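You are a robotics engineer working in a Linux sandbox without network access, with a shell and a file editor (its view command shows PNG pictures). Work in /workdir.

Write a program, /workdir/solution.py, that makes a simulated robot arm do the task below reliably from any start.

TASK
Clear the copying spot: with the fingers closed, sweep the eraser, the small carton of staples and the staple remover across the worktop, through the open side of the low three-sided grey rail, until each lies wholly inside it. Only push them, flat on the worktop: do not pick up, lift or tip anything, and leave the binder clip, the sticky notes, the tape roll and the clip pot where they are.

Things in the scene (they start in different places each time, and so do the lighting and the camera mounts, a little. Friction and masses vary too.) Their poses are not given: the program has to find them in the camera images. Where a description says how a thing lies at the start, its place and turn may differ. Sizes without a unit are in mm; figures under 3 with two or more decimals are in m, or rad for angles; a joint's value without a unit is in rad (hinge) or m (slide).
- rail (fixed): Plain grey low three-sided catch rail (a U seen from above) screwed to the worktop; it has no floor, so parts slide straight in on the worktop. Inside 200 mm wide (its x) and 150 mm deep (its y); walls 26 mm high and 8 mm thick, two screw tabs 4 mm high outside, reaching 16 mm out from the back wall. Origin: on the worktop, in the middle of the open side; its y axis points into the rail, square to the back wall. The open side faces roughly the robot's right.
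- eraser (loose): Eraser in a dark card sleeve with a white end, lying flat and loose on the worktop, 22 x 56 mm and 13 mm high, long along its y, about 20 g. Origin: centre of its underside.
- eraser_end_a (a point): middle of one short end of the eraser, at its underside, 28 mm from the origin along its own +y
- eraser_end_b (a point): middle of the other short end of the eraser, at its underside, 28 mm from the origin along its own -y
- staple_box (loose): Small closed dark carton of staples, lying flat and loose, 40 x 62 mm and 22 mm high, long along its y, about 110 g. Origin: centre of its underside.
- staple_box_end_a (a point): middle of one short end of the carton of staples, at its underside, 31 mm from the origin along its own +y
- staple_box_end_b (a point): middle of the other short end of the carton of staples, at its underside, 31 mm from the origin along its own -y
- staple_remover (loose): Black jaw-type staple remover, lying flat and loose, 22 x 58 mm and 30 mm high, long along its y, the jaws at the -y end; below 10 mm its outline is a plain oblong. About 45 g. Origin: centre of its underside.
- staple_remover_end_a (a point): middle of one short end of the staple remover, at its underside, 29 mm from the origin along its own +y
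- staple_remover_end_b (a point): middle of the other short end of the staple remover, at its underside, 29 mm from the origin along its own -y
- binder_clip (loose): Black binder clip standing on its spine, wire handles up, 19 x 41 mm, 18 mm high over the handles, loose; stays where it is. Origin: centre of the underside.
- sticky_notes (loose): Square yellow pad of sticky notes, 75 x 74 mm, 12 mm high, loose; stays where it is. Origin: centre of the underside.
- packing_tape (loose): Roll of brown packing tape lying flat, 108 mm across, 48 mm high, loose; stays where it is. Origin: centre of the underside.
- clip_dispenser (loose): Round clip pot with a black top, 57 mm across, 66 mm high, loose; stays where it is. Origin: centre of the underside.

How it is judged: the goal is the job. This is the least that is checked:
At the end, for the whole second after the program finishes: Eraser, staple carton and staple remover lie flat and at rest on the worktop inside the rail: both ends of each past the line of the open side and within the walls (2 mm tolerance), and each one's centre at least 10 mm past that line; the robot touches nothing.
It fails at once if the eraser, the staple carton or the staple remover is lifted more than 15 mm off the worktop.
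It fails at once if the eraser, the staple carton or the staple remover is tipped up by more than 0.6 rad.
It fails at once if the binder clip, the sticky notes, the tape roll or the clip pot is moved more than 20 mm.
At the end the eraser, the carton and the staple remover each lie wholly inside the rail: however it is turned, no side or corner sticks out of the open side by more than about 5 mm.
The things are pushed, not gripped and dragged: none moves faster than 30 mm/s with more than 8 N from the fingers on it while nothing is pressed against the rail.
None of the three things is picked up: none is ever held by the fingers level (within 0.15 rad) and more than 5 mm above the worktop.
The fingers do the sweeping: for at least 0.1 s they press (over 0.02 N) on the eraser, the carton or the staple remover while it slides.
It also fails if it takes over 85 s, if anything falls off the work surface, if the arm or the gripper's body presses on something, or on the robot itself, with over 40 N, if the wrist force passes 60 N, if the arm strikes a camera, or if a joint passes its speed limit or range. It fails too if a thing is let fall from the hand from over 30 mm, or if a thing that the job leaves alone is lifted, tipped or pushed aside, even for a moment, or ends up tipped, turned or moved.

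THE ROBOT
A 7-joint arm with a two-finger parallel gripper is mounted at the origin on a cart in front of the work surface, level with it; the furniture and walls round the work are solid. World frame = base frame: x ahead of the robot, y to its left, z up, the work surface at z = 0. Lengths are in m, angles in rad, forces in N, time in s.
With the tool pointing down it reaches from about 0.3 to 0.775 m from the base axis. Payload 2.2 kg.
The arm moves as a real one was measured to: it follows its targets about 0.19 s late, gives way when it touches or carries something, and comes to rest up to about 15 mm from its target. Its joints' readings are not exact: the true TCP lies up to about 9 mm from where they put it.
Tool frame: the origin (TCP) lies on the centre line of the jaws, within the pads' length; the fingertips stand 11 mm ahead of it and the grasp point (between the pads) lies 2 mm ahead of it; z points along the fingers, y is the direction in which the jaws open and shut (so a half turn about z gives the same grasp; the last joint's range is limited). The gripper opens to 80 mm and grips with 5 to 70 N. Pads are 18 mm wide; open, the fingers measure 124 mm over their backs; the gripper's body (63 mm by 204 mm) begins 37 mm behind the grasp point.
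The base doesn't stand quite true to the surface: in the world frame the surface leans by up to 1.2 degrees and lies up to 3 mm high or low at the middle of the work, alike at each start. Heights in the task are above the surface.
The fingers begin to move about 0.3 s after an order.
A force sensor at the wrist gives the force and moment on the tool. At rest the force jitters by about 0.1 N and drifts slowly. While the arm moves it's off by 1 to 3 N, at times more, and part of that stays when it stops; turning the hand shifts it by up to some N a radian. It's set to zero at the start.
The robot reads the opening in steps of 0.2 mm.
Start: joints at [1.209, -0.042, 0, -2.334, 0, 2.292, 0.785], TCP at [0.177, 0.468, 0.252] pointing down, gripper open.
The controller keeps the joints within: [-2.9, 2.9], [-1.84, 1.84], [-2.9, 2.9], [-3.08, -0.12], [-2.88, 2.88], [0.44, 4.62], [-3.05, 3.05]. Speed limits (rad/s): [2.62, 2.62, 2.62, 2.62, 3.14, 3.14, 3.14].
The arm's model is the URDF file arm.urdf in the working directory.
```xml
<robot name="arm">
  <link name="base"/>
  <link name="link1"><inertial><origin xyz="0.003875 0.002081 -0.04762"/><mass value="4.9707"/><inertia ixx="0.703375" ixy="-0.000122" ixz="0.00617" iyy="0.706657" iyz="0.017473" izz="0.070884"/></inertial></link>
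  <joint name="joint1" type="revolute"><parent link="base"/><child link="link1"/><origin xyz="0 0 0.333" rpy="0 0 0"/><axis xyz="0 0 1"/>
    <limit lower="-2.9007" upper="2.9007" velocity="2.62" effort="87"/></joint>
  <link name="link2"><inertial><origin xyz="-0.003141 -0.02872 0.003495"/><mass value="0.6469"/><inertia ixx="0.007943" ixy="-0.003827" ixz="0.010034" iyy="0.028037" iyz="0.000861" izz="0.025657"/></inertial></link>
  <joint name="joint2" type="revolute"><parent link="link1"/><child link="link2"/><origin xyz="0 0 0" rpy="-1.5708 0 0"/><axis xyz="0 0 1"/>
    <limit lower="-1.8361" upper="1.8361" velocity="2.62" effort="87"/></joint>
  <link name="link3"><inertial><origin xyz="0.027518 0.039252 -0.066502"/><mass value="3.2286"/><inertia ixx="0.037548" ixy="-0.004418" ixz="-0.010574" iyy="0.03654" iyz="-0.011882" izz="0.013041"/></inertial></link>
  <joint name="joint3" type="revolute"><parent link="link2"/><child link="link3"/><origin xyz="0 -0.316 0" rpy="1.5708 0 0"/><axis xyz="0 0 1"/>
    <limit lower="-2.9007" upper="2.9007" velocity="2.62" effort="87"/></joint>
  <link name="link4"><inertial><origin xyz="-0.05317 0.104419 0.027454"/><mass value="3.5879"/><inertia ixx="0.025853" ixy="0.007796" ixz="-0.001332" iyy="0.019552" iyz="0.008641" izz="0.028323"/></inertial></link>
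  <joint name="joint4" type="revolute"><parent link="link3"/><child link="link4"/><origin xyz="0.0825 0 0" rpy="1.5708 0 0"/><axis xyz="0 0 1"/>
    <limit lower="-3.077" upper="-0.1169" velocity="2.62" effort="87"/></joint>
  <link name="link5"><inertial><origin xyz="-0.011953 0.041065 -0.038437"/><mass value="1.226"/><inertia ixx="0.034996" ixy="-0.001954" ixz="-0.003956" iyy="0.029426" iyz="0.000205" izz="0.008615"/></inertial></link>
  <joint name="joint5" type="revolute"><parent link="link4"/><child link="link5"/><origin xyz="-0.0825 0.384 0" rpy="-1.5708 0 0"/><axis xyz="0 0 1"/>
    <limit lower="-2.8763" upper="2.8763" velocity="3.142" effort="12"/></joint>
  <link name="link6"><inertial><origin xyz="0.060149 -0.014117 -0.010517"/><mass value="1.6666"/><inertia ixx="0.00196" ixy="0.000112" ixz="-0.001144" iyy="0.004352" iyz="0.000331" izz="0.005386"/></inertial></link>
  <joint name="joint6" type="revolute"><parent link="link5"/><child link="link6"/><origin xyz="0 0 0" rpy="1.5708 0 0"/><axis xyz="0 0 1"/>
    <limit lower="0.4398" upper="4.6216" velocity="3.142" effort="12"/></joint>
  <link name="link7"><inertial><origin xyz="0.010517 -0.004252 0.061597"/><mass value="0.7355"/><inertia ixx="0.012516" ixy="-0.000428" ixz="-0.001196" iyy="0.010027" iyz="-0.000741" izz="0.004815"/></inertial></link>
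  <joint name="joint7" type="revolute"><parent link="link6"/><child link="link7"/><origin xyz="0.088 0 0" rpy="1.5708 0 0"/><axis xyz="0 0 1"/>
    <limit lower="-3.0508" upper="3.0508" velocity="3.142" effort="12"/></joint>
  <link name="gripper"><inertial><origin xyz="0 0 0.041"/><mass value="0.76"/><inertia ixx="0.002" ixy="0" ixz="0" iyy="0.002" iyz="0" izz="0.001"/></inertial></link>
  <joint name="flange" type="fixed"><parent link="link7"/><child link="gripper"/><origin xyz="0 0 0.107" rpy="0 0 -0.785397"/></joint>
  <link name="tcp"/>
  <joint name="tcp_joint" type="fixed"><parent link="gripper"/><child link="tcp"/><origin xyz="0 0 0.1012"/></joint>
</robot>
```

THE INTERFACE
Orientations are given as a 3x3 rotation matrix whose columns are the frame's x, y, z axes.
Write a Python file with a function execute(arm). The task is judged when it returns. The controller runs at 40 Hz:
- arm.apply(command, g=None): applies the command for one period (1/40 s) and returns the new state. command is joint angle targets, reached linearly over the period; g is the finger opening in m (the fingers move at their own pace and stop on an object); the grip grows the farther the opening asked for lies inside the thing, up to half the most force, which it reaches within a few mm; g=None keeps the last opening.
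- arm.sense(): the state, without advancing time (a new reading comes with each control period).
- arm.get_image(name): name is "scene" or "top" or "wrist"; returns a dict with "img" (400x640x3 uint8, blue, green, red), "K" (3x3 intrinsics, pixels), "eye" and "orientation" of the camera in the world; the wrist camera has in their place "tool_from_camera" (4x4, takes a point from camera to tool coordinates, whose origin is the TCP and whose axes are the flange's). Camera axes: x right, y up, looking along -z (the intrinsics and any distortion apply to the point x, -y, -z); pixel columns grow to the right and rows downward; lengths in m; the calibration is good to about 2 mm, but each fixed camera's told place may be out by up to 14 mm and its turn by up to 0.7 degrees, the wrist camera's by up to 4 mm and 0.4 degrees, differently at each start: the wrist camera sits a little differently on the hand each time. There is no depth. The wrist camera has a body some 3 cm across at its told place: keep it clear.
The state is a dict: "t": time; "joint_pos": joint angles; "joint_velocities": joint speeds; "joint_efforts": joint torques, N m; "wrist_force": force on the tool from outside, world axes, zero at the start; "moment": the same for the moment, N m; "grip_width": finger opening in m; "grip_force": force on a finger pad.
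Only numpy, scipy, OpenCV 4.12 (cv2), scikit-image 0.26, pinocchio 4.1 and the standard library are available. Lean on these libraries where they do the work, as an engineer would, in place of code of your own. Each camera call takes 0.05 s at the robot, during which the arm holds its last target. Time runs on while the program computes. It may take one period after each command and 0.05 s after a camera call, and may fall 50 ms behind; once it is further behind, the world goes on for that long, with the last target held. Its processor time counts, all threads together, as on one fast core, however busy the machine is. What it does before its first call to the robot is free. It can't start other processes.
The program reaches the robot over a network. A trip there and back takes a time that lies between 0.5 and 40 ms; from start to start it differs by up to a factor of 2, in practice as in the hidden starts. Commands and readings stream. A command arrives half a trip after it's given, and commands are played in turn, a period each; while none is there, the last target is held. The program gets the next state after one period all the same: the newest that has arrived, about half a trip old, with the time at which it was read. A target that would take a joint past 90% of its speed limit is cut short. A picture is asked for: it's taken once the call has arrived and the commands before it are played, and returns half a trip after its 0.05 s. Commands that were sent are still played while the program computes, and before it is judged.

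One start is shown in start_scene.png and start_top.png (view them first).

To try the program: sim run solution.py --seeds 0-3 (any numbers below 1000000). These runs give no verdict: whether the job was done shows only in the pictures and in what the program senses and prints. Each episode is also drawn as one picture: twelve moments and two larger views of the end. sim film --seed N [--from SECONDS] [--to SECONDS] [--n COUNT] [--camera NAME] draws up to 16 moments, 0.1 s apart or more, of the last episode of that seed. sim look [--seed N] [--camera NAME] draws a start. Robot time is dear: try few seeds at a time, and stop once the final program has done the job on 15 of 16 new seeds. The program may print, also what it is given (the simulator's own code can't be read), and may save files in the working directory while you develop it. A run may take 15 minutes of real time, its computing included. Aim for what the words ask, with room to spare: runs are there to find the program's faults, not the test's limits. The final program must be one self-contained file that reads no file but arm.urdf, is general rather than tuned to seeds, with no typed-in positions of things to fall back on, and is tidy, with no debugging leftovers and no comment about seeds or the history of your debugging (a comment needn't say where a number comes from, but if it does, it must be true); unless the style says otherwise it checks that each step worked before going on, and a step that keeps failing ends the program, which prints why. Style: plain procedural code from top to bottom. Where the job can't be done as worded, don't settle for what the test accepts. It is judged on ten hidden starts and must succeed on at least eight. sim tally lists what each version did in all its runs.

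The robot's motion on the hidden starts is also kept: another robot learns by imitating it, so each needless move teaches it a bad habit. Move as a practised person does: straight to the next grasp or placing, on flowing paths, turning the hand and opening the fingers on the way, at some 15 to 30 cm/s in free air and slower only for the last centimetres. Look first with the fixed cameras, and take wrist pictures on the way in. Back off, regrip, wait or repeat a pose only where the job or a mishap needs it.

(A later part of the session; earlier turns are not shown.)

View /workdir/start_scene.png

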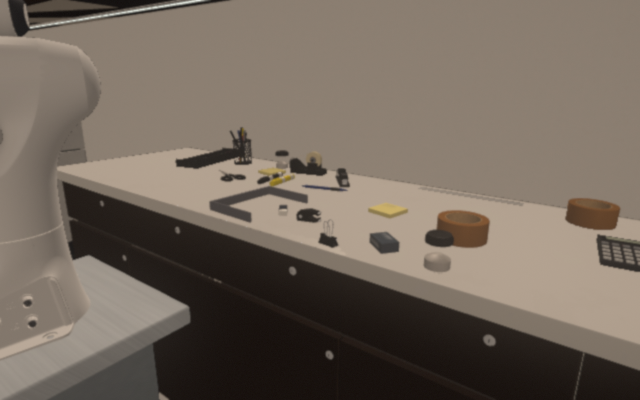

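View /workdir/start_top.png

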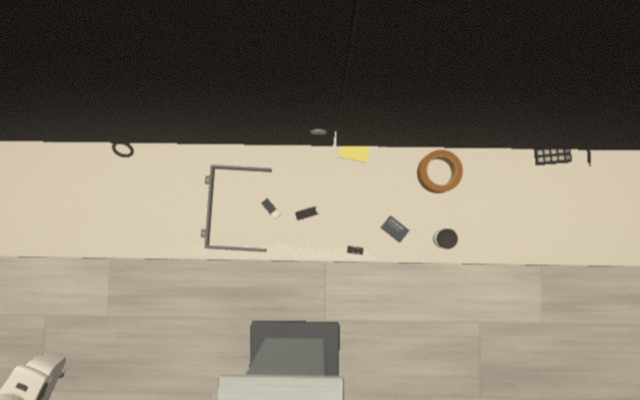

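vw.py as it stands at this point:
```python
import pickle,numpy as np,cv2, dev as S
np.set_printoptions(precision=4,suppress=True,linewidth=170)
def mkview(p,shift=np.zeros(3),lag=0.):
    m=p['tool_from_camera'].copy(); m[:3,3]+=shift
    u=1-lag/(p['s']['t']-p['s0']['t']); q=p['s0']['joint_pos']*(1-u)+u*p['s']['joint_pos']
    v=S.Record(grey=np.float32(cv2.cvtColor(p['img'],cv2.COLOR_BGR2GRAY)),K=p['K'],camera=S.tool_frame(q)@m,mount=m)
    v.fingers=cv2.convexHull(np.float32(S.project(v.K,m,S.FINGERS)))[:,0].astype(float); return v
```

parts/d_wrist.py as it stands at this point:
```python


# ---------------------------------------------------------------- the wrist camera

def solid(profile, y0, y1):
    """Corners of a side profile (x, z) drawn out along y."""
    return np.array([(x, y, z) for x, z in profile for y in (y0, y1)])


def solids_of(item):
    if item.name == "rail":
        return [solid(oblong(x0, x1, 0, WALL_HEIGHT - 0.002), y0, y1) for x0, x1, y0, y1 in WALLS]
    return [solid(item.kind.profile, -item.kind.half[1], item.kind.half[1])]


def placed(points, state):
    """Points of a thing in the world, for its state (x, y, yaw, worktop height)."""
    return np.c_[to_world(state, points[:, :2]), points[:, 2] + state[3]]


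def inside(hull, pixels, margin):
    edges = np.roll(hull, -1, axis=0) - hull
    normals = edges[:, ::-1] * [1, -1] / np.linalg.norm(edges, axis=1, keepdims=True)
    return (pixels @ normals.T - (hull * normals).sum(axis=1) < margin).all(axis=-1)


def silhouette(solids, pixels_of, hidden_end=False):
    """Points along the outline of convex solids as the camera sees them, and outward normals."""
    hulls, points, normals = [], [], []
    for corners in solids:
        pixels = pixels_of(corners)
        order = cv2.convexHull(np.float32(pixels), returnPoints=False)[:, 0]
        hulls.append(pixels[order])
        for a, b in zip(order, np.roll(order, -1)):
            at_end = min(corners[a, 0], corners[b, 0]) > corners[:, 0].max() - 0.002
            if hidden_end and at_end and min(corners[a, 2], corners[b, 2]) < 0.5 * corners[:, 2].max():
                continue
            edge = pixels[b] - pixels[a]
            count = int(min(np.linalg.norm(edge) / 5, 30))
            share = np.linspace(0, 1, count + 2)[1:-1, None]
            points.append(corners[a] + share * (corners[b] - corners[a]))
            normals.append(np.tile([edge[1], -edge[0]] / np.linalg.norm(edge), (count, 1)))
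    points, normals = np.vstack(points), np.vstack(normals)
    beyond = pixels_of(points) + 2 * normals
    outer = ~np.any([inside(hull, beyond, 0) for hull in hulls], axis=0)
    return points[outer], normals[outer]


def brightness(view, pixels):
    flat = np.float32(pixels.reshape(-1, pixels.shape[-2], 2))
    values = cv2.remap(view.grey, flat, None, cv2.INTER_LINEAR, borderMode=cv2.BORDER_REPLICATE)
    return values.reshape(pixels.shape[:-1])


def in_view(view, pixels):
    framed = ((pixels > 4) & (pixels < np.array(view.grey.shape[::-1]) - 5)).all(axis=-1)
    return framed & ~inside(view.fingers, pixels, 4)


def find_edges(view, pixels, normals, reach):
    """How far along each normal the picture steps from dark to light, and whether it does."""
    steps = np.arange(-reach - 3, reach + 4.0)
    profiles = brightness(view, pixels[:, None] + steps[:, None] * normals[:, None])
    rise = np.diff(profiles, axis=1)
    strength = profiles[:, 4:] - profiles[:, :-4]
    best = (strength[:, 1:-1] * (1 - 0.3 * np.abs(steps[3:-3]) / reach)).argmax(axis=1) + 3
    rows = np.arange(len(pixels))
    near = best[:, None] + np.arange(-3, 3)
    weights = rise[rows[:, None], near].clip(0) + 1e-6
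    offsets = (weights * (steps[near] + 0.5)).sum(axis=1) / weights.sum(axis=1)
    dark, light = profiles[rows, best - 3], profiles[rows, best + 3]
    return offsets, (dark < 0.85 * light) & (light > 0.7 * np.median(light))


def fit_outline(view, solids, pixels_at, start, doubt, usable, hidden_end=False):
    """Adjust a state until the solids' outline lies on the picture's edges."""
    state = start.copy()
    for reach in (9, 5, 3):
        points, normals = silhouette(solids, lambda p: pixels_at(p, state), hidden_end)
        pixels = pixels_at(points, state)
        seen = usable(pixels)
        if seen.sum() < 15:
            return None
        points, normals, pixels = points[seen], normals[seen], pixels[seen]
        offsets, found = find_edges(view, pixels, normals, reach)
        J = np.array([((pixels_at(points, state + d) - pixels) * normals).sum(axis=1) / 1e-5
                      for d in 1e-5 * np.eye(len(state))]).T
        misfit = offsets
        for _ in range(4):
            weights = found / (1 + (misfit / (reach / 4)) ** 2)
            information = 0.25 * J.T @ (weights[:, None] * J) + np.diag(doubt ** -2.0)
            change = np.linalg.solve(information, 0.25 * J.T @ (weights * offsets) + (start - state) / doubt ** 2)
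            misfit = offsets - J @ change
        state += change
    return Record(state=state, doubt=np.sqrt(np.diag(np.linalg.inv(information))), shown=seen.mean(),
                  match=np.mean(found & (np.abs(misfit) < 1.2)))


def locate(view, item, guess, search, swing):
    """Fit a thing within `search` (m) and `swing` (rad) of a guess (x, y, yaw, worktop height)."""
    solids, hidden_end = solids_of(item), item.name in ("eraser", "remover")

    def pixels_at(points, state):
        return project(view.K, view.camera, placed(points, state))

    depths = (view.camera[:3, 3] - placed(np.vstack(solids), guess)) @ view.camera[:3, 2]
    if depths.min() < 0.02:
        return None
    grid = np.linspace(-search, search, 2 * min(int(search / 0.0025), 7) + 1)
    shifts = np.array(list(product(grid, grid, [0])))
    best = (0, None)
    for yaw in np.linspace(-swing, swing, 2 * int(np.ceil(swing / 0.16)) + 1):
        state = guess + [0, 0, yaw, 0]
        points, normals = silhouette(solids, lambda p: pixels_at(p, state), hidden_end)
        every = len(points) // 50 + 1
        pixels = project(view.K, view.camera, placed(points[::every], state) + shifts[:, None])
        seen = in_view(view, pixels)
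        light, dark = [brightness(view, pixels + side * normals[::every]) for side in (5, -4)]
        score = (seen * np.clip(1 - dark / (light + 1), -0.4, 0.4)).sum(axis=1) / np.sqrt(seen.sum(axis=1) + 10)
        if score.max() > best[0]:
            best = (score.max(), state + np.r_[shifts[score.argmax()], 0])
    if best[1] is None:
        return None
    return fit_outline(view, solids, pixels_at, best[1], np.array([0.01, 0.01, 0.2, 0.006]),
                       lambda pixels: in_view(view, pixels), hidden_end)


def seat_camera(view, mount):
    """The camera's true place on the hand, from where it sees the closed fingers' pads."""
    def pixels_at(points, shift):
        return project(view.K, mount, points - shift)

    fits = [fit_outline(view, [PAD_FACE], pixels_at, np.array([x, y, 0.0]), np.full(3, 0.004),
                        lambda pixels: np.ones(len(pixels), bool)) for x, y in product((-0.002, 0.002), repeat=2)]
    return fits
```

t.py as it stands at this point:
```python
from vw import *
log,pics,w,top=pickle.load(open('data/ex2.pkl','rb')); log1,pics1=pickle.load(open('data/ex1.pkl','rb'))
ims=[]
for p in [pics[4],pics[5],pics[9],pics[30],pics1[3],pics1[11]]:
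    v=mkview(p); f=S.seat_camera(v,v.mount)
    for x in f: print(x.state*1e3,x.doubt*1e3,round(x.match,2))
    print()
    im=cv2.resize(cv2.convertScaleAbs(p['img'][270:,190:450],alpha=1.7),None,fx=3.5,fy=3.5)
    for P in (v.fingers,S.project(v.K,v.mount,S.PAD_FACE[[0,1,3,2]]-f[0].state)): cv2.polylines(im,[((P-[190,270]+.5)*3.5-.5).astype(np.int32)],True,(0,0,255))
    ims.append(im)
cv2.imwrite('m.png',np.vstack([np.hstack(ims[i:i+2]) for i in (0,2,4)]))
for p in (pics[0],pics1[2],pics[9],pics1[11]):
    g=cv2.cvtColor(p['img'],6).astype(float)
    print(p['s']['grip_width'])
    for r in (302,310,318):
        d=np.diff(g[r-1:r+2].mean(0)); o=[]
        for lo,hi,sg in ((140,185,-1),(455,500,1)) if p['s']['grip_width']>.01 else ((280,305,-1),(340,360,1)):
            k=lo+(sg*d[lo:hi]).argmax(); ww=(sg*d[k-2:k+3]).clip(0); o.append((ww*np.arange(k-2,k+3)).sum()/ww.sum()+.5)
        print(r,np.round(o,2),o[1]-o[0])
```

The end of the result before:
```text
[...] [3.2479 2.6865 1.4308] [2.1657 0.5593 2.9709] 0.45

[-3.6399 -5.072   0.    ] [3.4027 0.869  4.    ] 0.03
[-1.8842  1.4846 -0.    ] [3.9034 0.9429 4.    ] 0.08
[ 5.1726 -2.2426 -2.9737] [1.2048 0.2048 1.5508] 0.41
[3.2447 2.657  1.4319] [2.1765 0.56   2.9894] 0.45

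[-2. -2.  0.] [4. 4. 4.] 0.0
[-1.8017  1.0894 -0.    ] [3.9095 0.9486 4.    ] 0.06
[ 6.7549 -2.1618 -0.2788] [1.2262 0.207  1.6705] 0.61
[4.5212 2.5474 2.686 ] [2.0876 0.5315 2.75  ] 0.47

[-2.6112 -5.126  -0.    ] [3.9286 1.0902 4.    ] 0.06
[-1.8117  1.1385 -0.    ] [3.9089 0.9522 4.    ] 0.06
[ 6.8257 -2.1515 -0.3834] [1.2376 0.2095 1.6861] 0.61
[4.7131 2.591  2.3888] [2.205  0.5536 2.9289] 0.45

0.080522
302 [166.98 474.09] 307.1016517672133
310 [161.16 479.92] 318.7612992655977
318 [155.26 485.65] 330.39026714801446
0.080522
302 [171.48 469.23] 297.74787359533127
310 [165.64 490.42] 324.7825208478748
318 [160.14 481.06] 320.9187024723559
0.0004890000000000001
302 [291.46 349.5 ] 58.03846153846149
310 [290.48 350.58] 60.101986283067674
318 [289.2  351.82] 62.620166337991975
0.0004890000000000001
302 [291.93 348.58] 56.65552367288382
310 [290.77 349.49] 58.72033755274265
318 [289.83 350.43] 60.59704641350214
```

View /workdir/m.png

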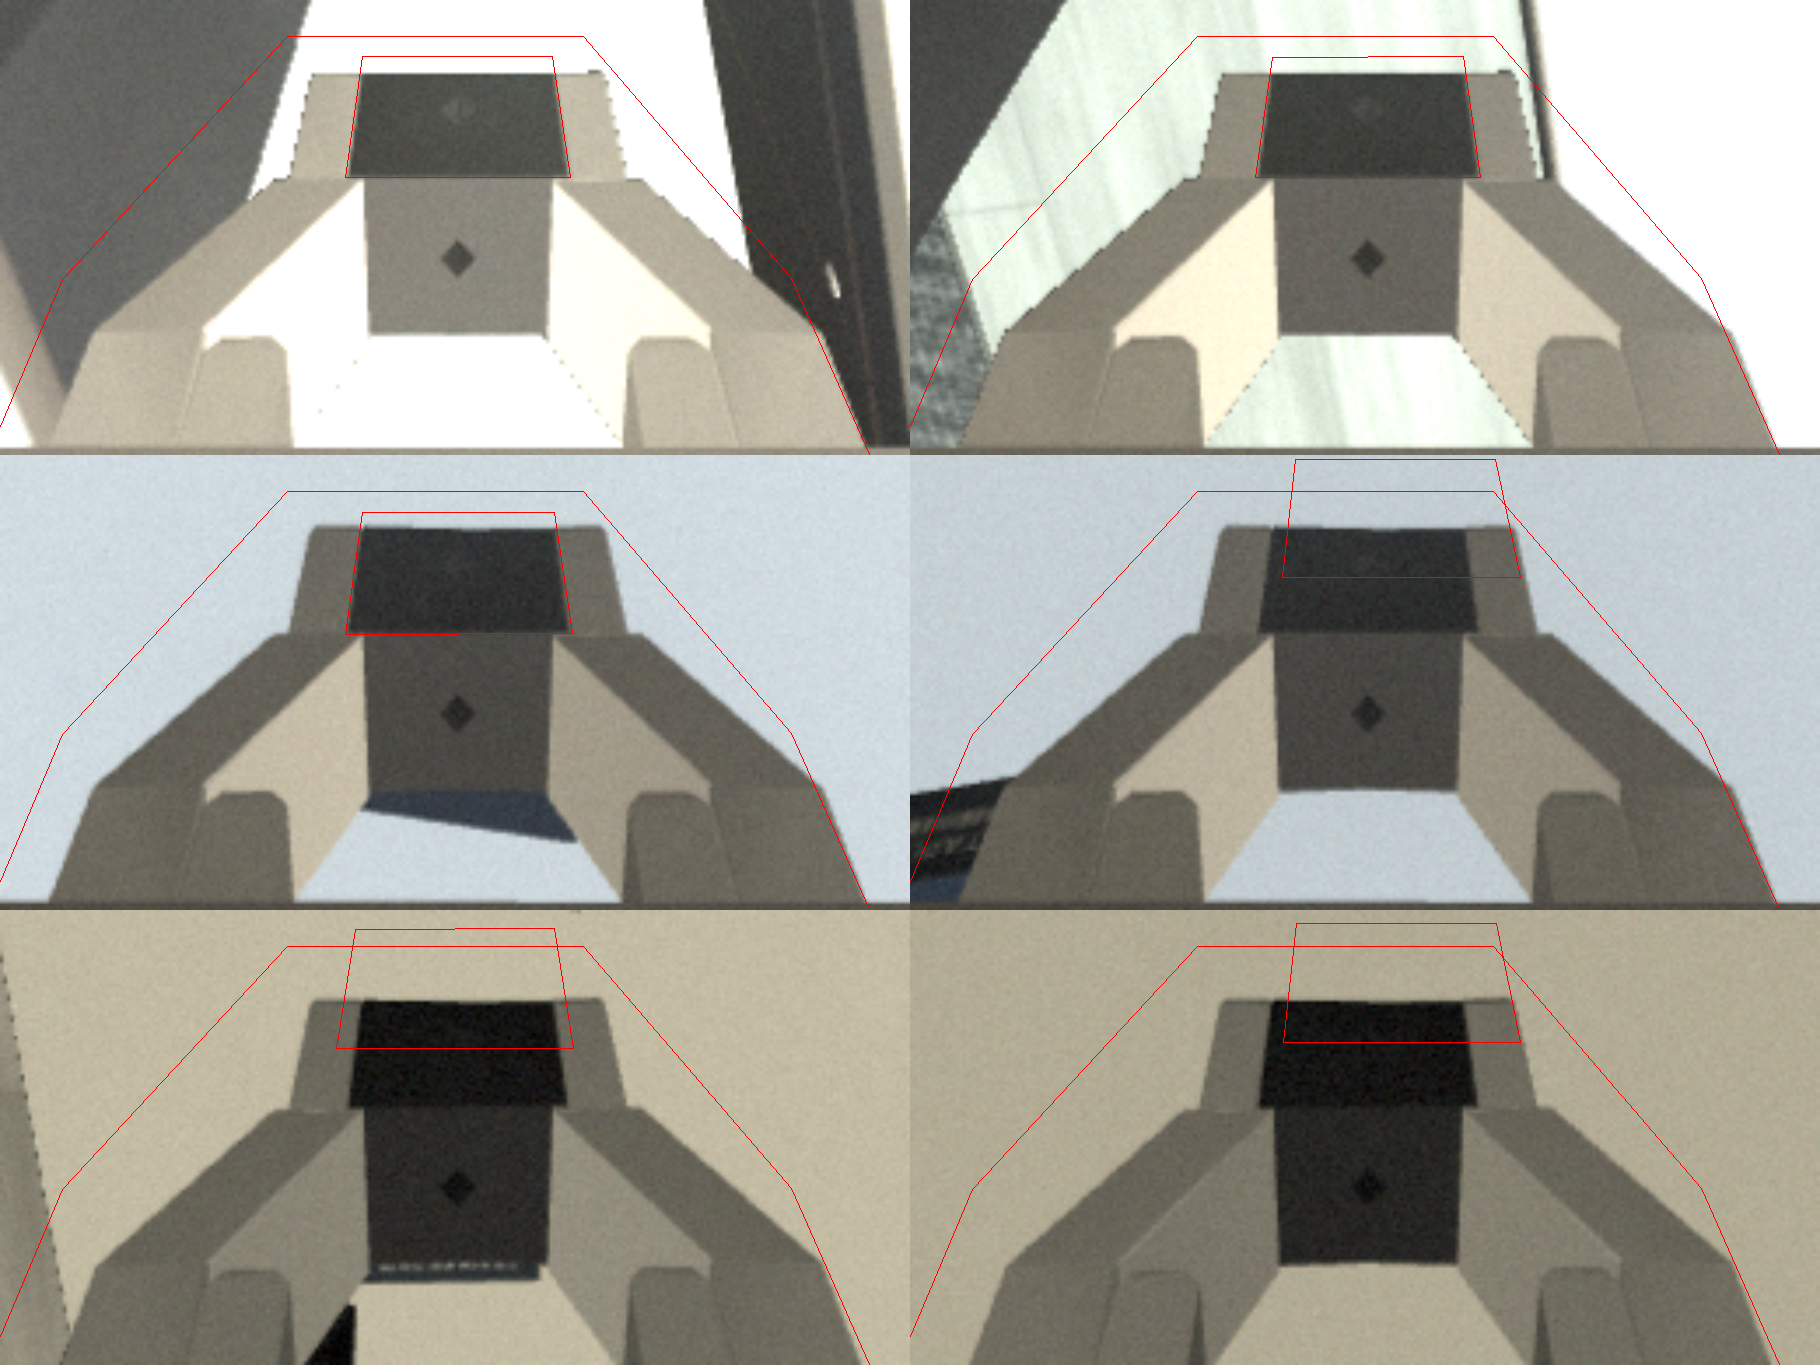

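```bash
cd /workdir; python3 - <<'E'
s=open('parts/d_wrist.py').read()
s=s[:s.index('def solids_of')]+s[s.index('def placed'):s.index('def fit_outline')]+'''def fit_outline(view, shape, start, doubt):
    """Adjust a state until the shape's outline lies on the picture's edges."""
    state = start.copy()
    for reach in (9, 5, 3):
        points, normals = silhouette(view, shape, state)
        pixels = pixels_at(view, points, state)
        seen = in_view(view, pixels)
        if seen.sum() < 20:
            return None
        points, normals, pixels = points[seen], normals[seen], pixels[seen]
        offsets, found = find_edges(view, pixels, normals, reach)
        J = np.array([((pixels_at(view, points, state + d) - pixels) * normals).sum(axis=1) / 1e-5
                      for d in 1e-5 * np.eye(4)]).T
        misfit = offsets
        for _ in range(4):
            weights = 0.5 * found / (1 + (4 * misfit / reach) ** 2)
            information = J.T @ (weights[:, None] * J) + np.diag(doubt ** -2.0)
            change = np.linalg.solve(information, J.T @ (weights * offsets) + (start - state) / doubt ** 2)
            misfit = offsets - J @ change
        state += change
    return Record(state=state, doubt=np.sqrt(np.diag(np.linalg.inv(information))), shown=seen.mean(),
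                  match=np.mean(found * np.exp(-0.5 * (misfit / 1.2) ** 2)))


def locate(view, shape, guess, search, swing):
    """Fit a shape within `search` (m) and `swing` (rad) of a guess (x, y, yaw, height)."""
    depths = (view.camera[:3, 3] - placed(np.vstack(shape.solids), guess)) @ view.camera[:3, 2]
    if depths.min() < 0.02:
        return None
    grid = np.linspace(-search, search, 2 * min(int(search / 0.002), 8) + 1)
    shifts = np.array(list(product(grid, grid, [0])))
    best = (0, None)
    for yaw in np.linspace(-swing, swing, 2 * int(swing / 0.15) + 1) * (swing >= 0.15):
        state = guess + [0, 0, yaw, 0]
        points, normals = silhouette(view, shape, state)
        every = len(points) // 50 + 1
        pixels = project(view.K, view.camera, placed(points[::every], state) + shifts[:, None])
        seen = in_view(view, pixels)
        light, dark = [brightness(view, pixels + side * normals[::every]) for side in (5, -4)]
        contrast = np.clip(1 - dark / (light + 1), -0.4, 0.4)
        score = (seen * contrast).sum(axis=1) / np.sqrt(seen.sum(axis=1) + 10)
        if score.max() > best[0]:
            best = (score.max(), state + np.r_[shifts[score.argmax()], 0])
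    if best[1] is None:
        return None
    return fit_outline(view, shape, best[1], np.array([0.01, 0.01, 0.01 + swing, 0.006]))
'''
s=s.replace('''def silhouette(solids, pixels_of, hidden_end=False):
    """Points along the outline of convex solids as the camera sees them, and outward normals."""''','''def pixels_at(view, points, state):
    return project(view.K, view.camera, placed(points, state))


def silhouette(view, shape, state):
    """Points along a shape's outline as the camera sees it, and the outward normals there."""''')
s=s.replace("for corners in solids:","for corners in shape.solids:").replace("pixels_of(corners)","pixels_at(view, corners, state)").replace("pixels_of(points)","pixels_at(view, points, state)").replace("if hidden_end and","if shape.pale_end and").replace("np.linalg.norm(edge) / 5, 30","np.linalg.norm(edge) / 3, 30")
s=s.replace("return framed & ~inside(view.fingers, pixels, 4)","return framed if view.fingers is None else framed & ~inside(view.fingers, pixels, 4)")
s=s.replace('''def solid(profile, y0, y1):
    """Corners of a side profile (x, z) drawn out along y."""
    return np.array([(x, y, z) for x, z in profile for y in (y0, y1)])


''','')
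open('parts/d_wrist.py','w').write(s)
E
cat parts/{a_head,a2_const,b_motion,c_survey,d_wrist}.py > dev.py
cat >> vw.py <<'E'
def prism(prof,y0,y1): return np.array([(x,y,z) for x,z in prof for y in (y0,y1)])
def shp(prof,h,pale): return S.Record(solids=[prism(prof,-h,h)],pale_end=pale)
def box(x0,x1,z1,z0=0): return S.oblong(x0,x1,z0,z1)
PAD=shp([(.009,-.004),(.009,.011)],.00935,False)
def seat(p):
    v=mkview(p); v.camera=v.mount; v.fingers=None; return S.locate(v,PAD,np.array([.003,0,0,0]),.008,0)
SH=dict(eraser=shp(box(-.028,.009,.013),.011,True),carton=shp(box(-.031,.031,.022),.02,False),remover=shp(S.PARTS['remover'].profile,.011,True),
 rail=S.Record(solids=[prism(box(a,b,.024),c,d) for a,b,c,d in S.WALLS],pale_end=False))
E
cat > t.py <<'E'
from vw import *
import time
log,pics,w,top=pickle.load(open('data/ex2.pkl','rb')); log1,pics1=pickle.load(open('data/ex1.pkl','rb'))
w1=S.survey(pics1[0])
for P,W,idx in((pics,w,range(4,32)),(pics1,w1,range(3,13))):
    fs=[seat(P[i]) for i in idx]
    for f in fs[:8]: print(f.state*1e3,f.doubt*1e3,round(f.match,2))
    sh=-np.median([f.state for f in fs],axis=0)[[0,1,3]]
    for it in [W.rail]+W.parts:
        print(it.name,it.pose)
        for i in idx:
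            v=mkview(P[i],sh); t=time.time(); f=S.locate(v,SH[it.name],np.r_[it.pose,0],.024,.1)
            if f and f.shown>.25: print('  ',i,f.state,(f.doubt*1e3).round(1),'%.2f %.2f %.3f'%(f.shown,f.match,time.time()-t), (S.hand_pose(P[i]['s']['joint_pos'])-S.hand_pose(P[i]['s0']['joint_pos'])).round(3),S.hand_pose(P[i]['s']['joint_pos']))
E
python3 t.py
```

```text
[-1.8015  2.2422 -0.0875 -3.3471] [0.6263 0.1311 8.9568 0.7885] 0.92
[-1.7433  2.2362  0.3637 -3.4226] [0.6265 0.13   8.9438 0.7975] 0.89
[-1.6775  2.2311  0.3776 -3.5467] [0.6215 0.1291 9.0093 0.7868] 0.89
[-1.7859  2.2154  1.8962 -3.4395] [0.6367 0.1296 9.0751 0.8246] 0.82
[-1.6289  2.2033  2.6404 -3.6723] [0.6297 0.1273 9.1041 0.8237] 0.79
[-1.7159  2.2163  1.4994 -3.5296] [0.6415 0.1304 9.099  0.8321] 0.82
[-1.7524  2.2165  1.6711 -3.4911] [0.6282 0.1281 8.9795 0.8119] 0.83
[-1.3755  2.2102  1.4401 -3.7647] [0.6227 0.1281 8.9924 0.771 ] 0.91
rail [0.614  0.15   1.5708]
   4 [ 0.6213  0.1437  1.5714 -0.0105] [0.8 0.4 3.6 1.4] 0.45 0.74 0.012 [ 0.016 -0.017 -0.006  0.014] [0.3648 0.261  0.165  1.3675]
   5 [ 0.6209  0.1411  1.5859 -0.0091] [0.4 0.3 3.  1. ] 0.45 0.69 0.012 [ 0.017 -0.019 -0.007  0.016] [0.4344 0.1817 0.1363 1.428 ]
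   28 [ 0.6074  0.1493  1.5643 -0.005 ] [0.2 0.3 2.2 0.2] 0.33 0.75 0.013 [ 0.001  0.005 -0.    -0.001] [0.6739 0.1481 0.0701 1.5711]
   29 [ 0.607   0.1469  1.565  -0.005 ] [0.1 0.3 2.2 0.2] 0.34 0.76 0.013 [0. 0. 0. 0.] [0.6743 0.1504 0.0699 1.5709]
   30 [ 0.607   0.1469  1.565  -0.005 ] [0.2 0.3 2.2 0.2] 0.34 0.76 0.013 [ 0. -0.  0. -0.] [0.6743 0.1504 0.0699 1.5709]
   31 [ 0.6069  0.1504  1.5763 -0.008 ] [0.3 0.4 1.4 1.6] 0.52 0.80 0.012 [0. 0. 0. 0.] [0.5175 0.1995 0.071  1.5727]
eraser [ 0.6147 -0.0711  6.1103]
   11 [ 0.6106 -0.0861  6.0877 -0.0063] [ 0.3  1.2 14.   1.1] 1.00 0.74 0.008 [ 0. -0.  0. -0.] [0.5795 0.0316 0.0502 0.6   ]
   12 [ 0.6089 -0.0801  6.1138 -0.0058] [0.2 0.3 8.3 0.9] 1.00 0.78 0.008 [0.    0.001 0.    0.001] [ 0.6153 -0.1123  0.0397  1.5706]
   13 [ 0.6096 -0.0823  6.1126 -0.0074] [0.2 0.4 8.3 0.9] 1.00 0.78 0.009 [-0.  0. -0.  0.] [ 0.6503 -0.0765  0.0396  2.4027]
   14 [ 0.6088 -0.0804  6.11   -0.005 ] [ 0.4  0.6 14.3  1.6] 1.00 0.67 0.007 [ 0. -0.  0. -0.] [ 0.6142 -0.1007  0.0706  1.5701]
   18 [ 0.5907 -0.0951  6.1103  0.    ] [ 10.  10. 110.   6.] 0.36 0.00 0.008 [ 0.  0.  0. -0.] [ 0.623  -0.2083  0.0457  1.5701]
   19 [ 0.6006 -0.0742  6.1341 -0.0096] [0.7 0.6 8.5 0.9] 0.76 0.99 0.009 [-0. -0. -0. -0.] [ 0.6239 -0.2094  0.0448  0.7979]
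   20 [ 0.6067 -0.0779  6.1329  0.0001] [ 0.9  2.4 21.2  5.3] 0.28 0.99 0.008 [-0. -0. -0. -0.] [ 0.5517 -0.1953  0.0457  0.8014]
   21 [ 0.6    -0.07    6.1491 -0.011 ] [ 0.8  1.  11.1  1. ] 1.00 0.97 0.009 [0. 0. 0. 0.] [ 0.6044 -0.2085  0.0448 -0.0009]
   23 [ 0.6387 -0.0861  6.1103  0.    ] [ 10.  10. 110.   6.] 0.30 0.00 0.008 [ 0.002  0.017 -0.     0.001] [ 0.6293 -0.2065  0.0696  1.5739]
   24 [ 0.6056 -0.0637  6.1188 -0.0094] [0.6 0.1 9.3 1.4] 1.00 0.99 0.007 [ 0.003  0.024  0.    -0.   ] [ 0.6388 -0.1283  0.0699  1.5746]
   25 [ 0.6049 -0.0698  6.1058 -0.0114] [ 0.8  0.9 14.4  1.7] 1.00 0.99 0.007 [ 0.003  0.023  0.    -0.   ] [ 0.6487 -0.0471  0.0702  1.5753]
carton [ 0.5965  0.0417 -2.9218]
   4 [ 0.6089  0.0297 -2.9351 -0.0071] [ 1.3  1.8 17.2  1.5] 0.86 0.99 0.054 [ 0.016 -0.017 -0.006  0.014] [0.3648 0.261  0.165  1.3675]
   5 [ 0.6079  0.0266 -2.9248 -0.007 ] [ 0.8  1.  12.4  1. ] 1.00 0.98 0.007 [ 0.017 -0.019 -0.007  0.016] [0.4344 0.1817 0.1363 1.428 ]
   6 [ 0.6055  0.0243 -2.9195 -0.0073] [0.4 0.6 9.  0.8] 1.00 0.98 0.008 [ 0.018 -0.019 -0.007  0.016] [0.5038 0.1047 0.1085 1.4897]
   7 [ 0.6     0.0253 -2.9113 -0.0068] [0.2 0.2 6.6 0.5] 1.00 0.95 0.008 [ 0.015 -0.016 -0.006  0.014] [0.5702 0.0302 0.081  1.548 ]
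   8 [ 0.5901  0.0344 -2.9166 -0.0037] [0.1 0.1 4.6 0.4] 1.00 0.99 0.008 [ 0.002 -0.002 -0.001  0.002] [0.5973 0.0009 0.0694 1.5713]
   9 [ 0.5893  0.0351 -2.9175 -0.0032] [0.1 0.1 4.5 0.4] 1.00 0.99 0.008 [-0. -0. -0. -0.] [0.5974 0.001  0.0693 1.5714]
   10 [ 0.589   0.0353 -2.9186 -0.0031] [0.1 0.1 3.7 0.2] 1.00 0.98 0.009 [-0.  0. -0. -0.] [0.5958 0.001  0.0397 1.5716]
   11 [ 0.5901  0.0356 -2.9194 -0.0028] [0.1 0.1 4.7 0.5] 0.74 0.98 0.008 [ 0. -0.  0. -0.] [0.5795 0.0316 0.0502 0.6   ]
   13 [ 0.5863  0.0332 -2.9068 -0.0009] [ 0.8  1.7 10.5  4.1] 0.28 0.98 0.008 [-0.  0. -0.  0.] [ 0.6503 -0.0765  0.0396  2.4027]
   25 [ 0.5898  0.0495 -2.919  -0.0043] [0.2 0.1 4.9 0.4] 0.71 0.98 0.009 [ 0.003  0.023  0.    -0.   ] [ 0.6487 -0.0471  0.0702  1.5753]
   26 [ 0.5901  0.0467 -2.9227 -0.0052] [0.2 0.2 4.6 0.4] 1.00 0.99 0.009 [ 0.003  0.021 -0.    -0.001] [0.6587 0.0305 0.0702 1.5747]
   27 [ 0.5905  0.0453 -2.9335 -0.0057] [0.4 0.5 7.7 0.5] 0.76 0.99 0.008 [ 0.003  0.021  0.    -0.001] [0.6685 0.1096 0.0702 1.5736]
   28 [ 0.5929  0.0389 -2.935  -0.0007] [ 3.4  4.9 16.3  4.8] 0.31 0.99 0.007 [ 0.001  0.005 -0.    -0.001] [0.6739 0.1481 0.0701 1.5711]
   29 [ 0.5918  0.0351 -2.9362 -0.002 ] [ 3.4  5.  19.7  4.8] 0.26 0.99 0.008 [0. 0. 0. 0.] [0.6743 0.1504 0.0699 1.5709]
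   30 [ 0.5918  0.0351 -2.9394 -0.002 ] [ 3.4  5.  19.6  4.8] 0.26 0.99 0.008 [ 0. -0.  0. -0.] [0.6743 0.1504 0.0699 1.5709]
remover [ 0.6237 -0.2087  2.2401]
   13 [ 0.6144 -0.2318  2.2246 -0.0119] [ 0.2  1.9 18.7  1.5] 0.45 0.92 0.008 [-0.  0. -0.  0.] [ 0.6503 -0.0765  0.0396  2.4027]
   15 [ 0.6187 -0.2214  2.1905  0.0029] [0.2 0.5 6.5 0.8] 1.00 0.74 0.009 [0. 0. 0. 0.] [ 0.624  -0.2498  0.0445  1.5713]
   16 [ 0.6215 -0.2255  2.2354  0.0016] [ 2.8  3.3 13.4  1. ] 0.54 0.98 0.008 [ 0. -0. -0.  0.] [ 0.6314 -0.2155  0.0436  2.4026]
   17 [ 0.6195 -0.2272  2.196  -0.0016] [ 0.2  0.7 10.9  0.8] 1.00 0.60 0.009 [-0.  0. -0.  0.] [ 0.6865 -0.1845  0.045   2.4013]
   18 [ 0.6121 -0.2186  2.2349 -0.0084] [ 1.1  0.9 12.3  1.7] 0.49 0.95 0.008 [ 0.  0.  0. -0.] [ 0.623  -0.2083  0.0457  1.5701]
   19 [ 0.6196 -0.217   2.2196  0.0093] [ 0.7  2.  12.   3.4] 0.46 0.73 0.008 [-0. -0. -0. -0.] [ 0.6239 -0.2094  0.0448  0.7979]
   20 [ 0.6216 -0.2217  2.1955  0.0043] [0.3 0.7 6.  0.8] 1.00 0.78 0.008 [-0. -0. -0. -0.] [ 0.5517 -0.1953  0.0457  0.8014]
   21 [ 0.6192 -0.2193  2.2173  0.0067] [0.3 0.2 9.3 0.5] 0.77 0.72 0.009 [0. 0. 0. 0.] [ 0.6044 -0.2085  0.0448 -0.0009]
   22 [ 0.6186 -0.2187  2.202   0.0028] [0.2 0.6 8.1 1.2] 1.00 0.84 0.010 [ 0.     0.003 -0.     0.004] [ 0.6242 -0.2462  0.0698  1.5645]
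   23 [ 0.6212 -0.2129  2.2172 -0.0021] [ 0.3  0.9 12.   1.4] 0.72 0.81 0.008 [ 0.002  0.017 -0.     0.001] [ 0.6293 -0.2065  0.0696  1.5739]
[-3.159   2.1431  0.8821 -4.5452] [0.6791 0.1251 9.2435 0.9087] 0.68
[-3.2923  2.1418  0.9511 -4.3629] [0.6858 0.1257 9.2544 0.9186] 0.68
[-3.1197  2.1517  1.1204 -4.5998] [0.6856 0.1253 9.2768 0.922 ] 0.68
[-3.0379  2.1452  1.2297 -4.6892] [0.6843 0.125  9.2837 0.9217] 0.67
[-3.126   2.1468  1.1874 -4.5649] [0.6836 0.1255 9.2616 0.9169] 0.68
[-3.1055  2.156   1.0088 -4.5974] [0.6867 0.1255 9.2689 0.9232] 0.68
[-3.2139  2.1214  1.1354 -4.4652] [0.6894 0.1258 9.2771 0.9262] 0.68
[-3.218   2.133   1.0578 -4.4564] [0.6852 0.1253 9.2709 0.9206] 0.68
rail [0.575  0.225  1.3528]
eraser [0.6072 0.0485 5.3643]
   3 [ 0.6075  0.0467  5.3735 -0.0002] [ 0.5  1.7 31.9  3.4] 1.00 0.85 0.008 [-0.  0. -0.  0.] [0.587  0.0996 0.1669 1.5587]
   9 [ 0.6058  0.0464  5.3875 -0.0013] [ 0.2  0.2 11.2  1.2] 1.00 0.66 0.008 [-0.     0.    -0.    -0.001] [0.5763 0.0008 0.0561 1.0218]
   10 [0.6048 0.0467 5.3912 0.001 ] [0.1 0.1 5.4 0.2] 1.00 0.69 0.008 [ 0.     0.    -0.    -0.001] [ 0.5673 -0.0014  0.002   0.995 ]
   11 [0.6132 0.0725 5.3643 0.    ] [ 10.  10. 110.   6.] 0.29 0.00 0.008 [ 0.     0.     0.    -0.001] [ 0.5175  0.1182 -0.0008  1.5652]
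carton [ 0.574  -0.0736 -3.0856]
   4 [ 0.572  -0.0799 -3.1001 -0.0015] [0.2 0.1 7.1 1. ] 1.00 0.99 0.008 [ 0. -0.  0. -0.] [ 0.5771 -0.1495  0.1716  1.5593]
   7 [ 0.5701 -0.0791 -3.116  -0.0024] [0.3 0.2 7.  0.4] 0.47 0.95 0.009 [ 0. -0.  0.  0.] [ 0.6749 -0.0995  0.0056  1.5736]
   8 [ 0.5715 -0.0784 -3.101  -0.0024] [0.1 0.1 4.1 0.3] 1.00 0.97 0.008 [-0.  0. -0. -0.] [ 0.5946 -0.1313  0.057   1.566 ]
   9 [ 0.5742 -0.0776 -3.1031 -0.    ] [ 0.2  4.  11.2  5.3] 0.32 0.99 0.008 [-0.     0.    -0.    -0.001] [0.5763 0.0008 0.0561 1.0218]
remover [ 0.5006 -0.2516 -2.9464]
   4 [ 0.501  -0.2607 -2.9472  0.0001] [ 0.9  1.8 26.5  2.4] 0.82 0.92 0.009 [ 0. -0.  0. -0.] [ 0.5771 -0.1495  0.1716  1.5593]
   5 [ 0.4964 -0.2587 -2.9395 -0.0052] [0.3 0.3 8.4 1.3] 1.00 0.77 0.008 [ 0.  0.  0. -0.] [ 0.4961 -0.2979  0.0823  1.567 ]
   6 [ 0.502  -0.2572 -2.9373 -0.0038] [0.2 0.2 5.9 0.7] 1.00 0.76 0.009 [ 0. -0.  0. -0.] [ 0.4966 -0.2883  0.0364  1.5659]
   8 [ 0.4976 -0.2276 -2.9464  0.    ] [ 10.  10. 110.   6.] 0.30 0.00 0.008 [-0.  0. -0. -0.] [ 0.5946 -0.1313  0.057   1.566 ]
```

```bash
cd /workdir; sed -i 's/^PAD=.*/PAD=shp([(.007,-.008),(.007,.007)],.00935,False)/; s/np.array(\[.003,0,0,0\]),.008/np.zeros(4),.008/' vw.py
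cat > t.py <<'E'
from vw import *
from scipy.optimize import least_squares
log,pics,w,top=pickle.load(open('data/ex2.pkl','rb')); log1,pics1=pickle.load(open('data/ex1.pkl','rb'))
sets=[pics,pics1]; sh=[-np.median([seat(P[i]).state for i in range(5,12)],axis=0)[[0,1,3]] for P in sets]; print(sh)
zc=[]
for k,i,g in((0,10,[0.589,0.0353,-2.9186,0]),(1,8,[0.5715,-0.0784,-3.101,0])):
    zc.append(S.locate(mkview(sets[k][i],sh[k],.05),SH['carton'],np.array(g),.006,.1).state); print(zc[-1])
Z=lambda k,p: zc[k][3]+.018*(p[0]-zc[k][0])-.0135*(p[1]-zc[k][1])
jobs=dict(eraser=([(0,11),(0,12),(0,13),(0,14),(0,19),(0,21),(1,9),(1,10)],[[.609,-.08,6.11],[.605,.0467,5.39]],[.009,.011,.013],lambda a:shp(box(-.028,a[0],a[2]),a[1],True)),
 remover=([(0,i) for i in range(15,23)]+[(0,32),(0,35),(0,36),(1,4),(1,5),(1,6)],[[.62,-.221,2.2+np.pi],[.499,-.258,-2.94]],
  [.011,.018,.023,.005,.023,.027,.008,.03,-.024,.022,-.029,.014,-.027],lambda a:shp([(a[12],0),(a[1],0),(a[2],a[3]),(a[4],a[5]),(a[6],a[7]),(a[8],a[9]),(a[10],a[11])],a[0],True)))
ims=[]
for name,(views,poses,a,mk) in jobs.items():
    a=np.array(a); a0=a.copy(); V=[mkview(sets[k][i],sh[k],.05) for k,i in views]; poses=np.array(poses); dv=np.zeros((len(V),2))
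    st=lambda j,poses,dv: np.r_[poses[views[j][0]]+np.r_[dv[j],0],Z(views[j][0],poses[views[j][0]])]
    for reach in (12,9,6,4,4,3):
        E=[]
        for j,v in enumerate(V):
            p,n=S.silhouette(v,mk(a),st(j,poses,dv)); px=S.pixels_at(v,p,st(j,poses,dv)); o,f=S.find_edges(v,px,n,reach); f&=S.in_view(v,px); E.append((px+o[:,None]*n)[f])
        def res(x):
            a=x[:len(a0)]; poses=x[len(a0):len(a0)+6].reshape(2,3); dv=x[len(a0)+6:].reshape(-1,2); r=[]
            for j,v in enumerate(V):
                px=S.pixels_at(v,mk(a).solids[0],st(j,poses,dv)); h=px[cv2.convexHull(np.float32(px),returnPoints=False)[:,0]]
                e=np.roll(h,-1,0)-h; n=e[:,::-1]*[1,-1]/np.linalg.norm(e,axis=1,keepdims=True); r.append((E[j]@n.T-(h*n).sum(1)).max(1))
            return np.r_[np.concatenate(r),dv.ravel()/.0006,(a-a0)/.003,(a[10]+.029)/.0003 if name=='remover' else 0]
        r=least_squares(res,np.r_[a,poses.ravel(),dv.ravel()],loss='soft_l1',f_scale=.7,x_scale=.001,diff_step=None,max_nfev=30); x=r.x
        a=x[:len(a0)]; poses=x[len(a0):len(a0)+6].reshape(2,3); dv=x[len(a0)+6:].reshape(-1,2)
    print(name,a*1e3,np.median(abs(r.fun)))
    for j,v in enumerate(V):
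        s=st(j,poses,dv); f=S.locate(v,mk(a),s,.006,.1); s2=s+[0,0,np.pi,0]; s2[:2]+=S.turn(s[2])@[-.005,0]; f2=S.locate(v,mk(a),s2,.006,.1)
        print(views[j],(f.state-s)*1e3,f.doubt[3].round(4),round(f.shown,2),round(f.match,2),round(f2.match,2))
        c=S.pixels_at(v,np.array([[0,0,.01]]),s)[0]; A=np.array([[2,0,160-2*c[0]],[0,2,160-2*c[1]]]); im=cv2.warpAffine(cv2.convertScaleAbs(sets[views[j][0]][views[j][1]]['img'],alpha=1.7),A,(320,320))
        for q in S.pixels_at(v,S.silhouette(v,mk(a),s)[0],s): cv2.circle(im,tuple(np.round(A@np.r_[q,1]).astype(int)),1,(0,0,255),-1)
        ims.append(im)
while len(ims)%6: ims.append(0*ims[0])
cv2.imwrite('m.png',np.vstack([np.hstack(ims[i:i+6]) for i in range(0,len(ims),6)]))
E
python3 t.py
```

View /workdir/m.png

```text
[array([-0.0004, -0.0022, -0.0003]), array([ 0.001 , -0.0021,  0.0007])]
[ 0.589   0.033  -2.9186  0.0007]
[ 0.5716 -0.0809 -3.1012  0.0012]
eraser [11.7654 10.8075 11.4249] 0.23666743524017875
(0, 11) [  0.5074   1.9849 -29.1801   2.0607] 0.0008 1.0 0.96 0.89
(0, 12) [-0.0621 -0.1133 -3.8753 -0.3342] 0.0005 1.0 0.99 0.98
(0, 13) [-0.0015  0.0225 -4.9297  0.1463] 0.0005 1.0 0.97 0.96
(0, 14) [-0.0829 -0.2392 -4.2625 -0.73  ] 0.0009 1.0 0.99 0.98
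(0, 19) [-1.4037  1.2849 15.4032 -1.8156] 0.0007 0.79 0.97 0.62
(0, 21) [-1.254   2.0389 29.5157 -1.7782] 0.0008 1.0 0.97 0.64
(1, 9) [-0.0224 -0.0173 -2.0935 -0.1541] 0.0007 1.0 0.98 0.98
(1, 10) [ 0.0174 -0.002   1.0469  0.1952] 0.0002 1.0 0.96 0.5
remover [ 11.0761   9.1283  23.5305   2.2126  25.8881  26.5397   4.6623  29.7627 -24.4872  22.939  -29.0396  14.8037 -27.0855] 0.2578460644094065
(0, 15) [ 0.0048 -0.0136  1.4401 -0.0524] 0.0003 0.98 0.9 0.67
(0, 16) [-0.1334  0.3057  2.0137  1.3258] 0.0008 0.64 0.99 0.91
(0, 17) [-0.0941 -0.2945 -1.2683 -0.4103] 0.0003 1.0 0.9 0.54
(0, 18) [ -0.0787  -0.0468 -10.2163   0.1088] 0.0013 0.42 0.98 0.88
(0, 19) [  3.5615   1.6267 -11.1249   7.6645] 0.0013 0.49 0.8 0.75
(0, 20) [-0.1242  0.5981  1.64    0.8597] 0.0003 1.0 0.91 0.68
(0, 21) [0.1043 0.0716 0.8511 0.3186] 0.0006 0.73 0.86 0.72
(0, 22) [-0.0346 -0.093   2.8475 -0.4875] 0.0005 1.0 0.91 0.61
(0, 32) [ 0.1229 -0.0967  0.8943 -0.1827] 0.0006 1.0 0.93 0.65
(0, 35) [-0.4676  0.5956  1.6993  0.8575] 0.0003 1.0 0.95 0.71
(0, 36) [ 0.0939 -0.087   0.5148 -0.1423] 0.0007 1.0 0.94 0.69
(1, 4) [ -1.0052  -1.9127 -23.7943  -2.5701] 0.0026 0.69 0.89 0.81
(1, 5) [ 0.0287 -0.2033 -1.6677 -1.6581] 0.0008 1.0 0.85 0.78
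(1, 6) [-0.0314 -0.0028 -5.5907 -0.2831] 0.0004 1.0 0.76 0.63
```

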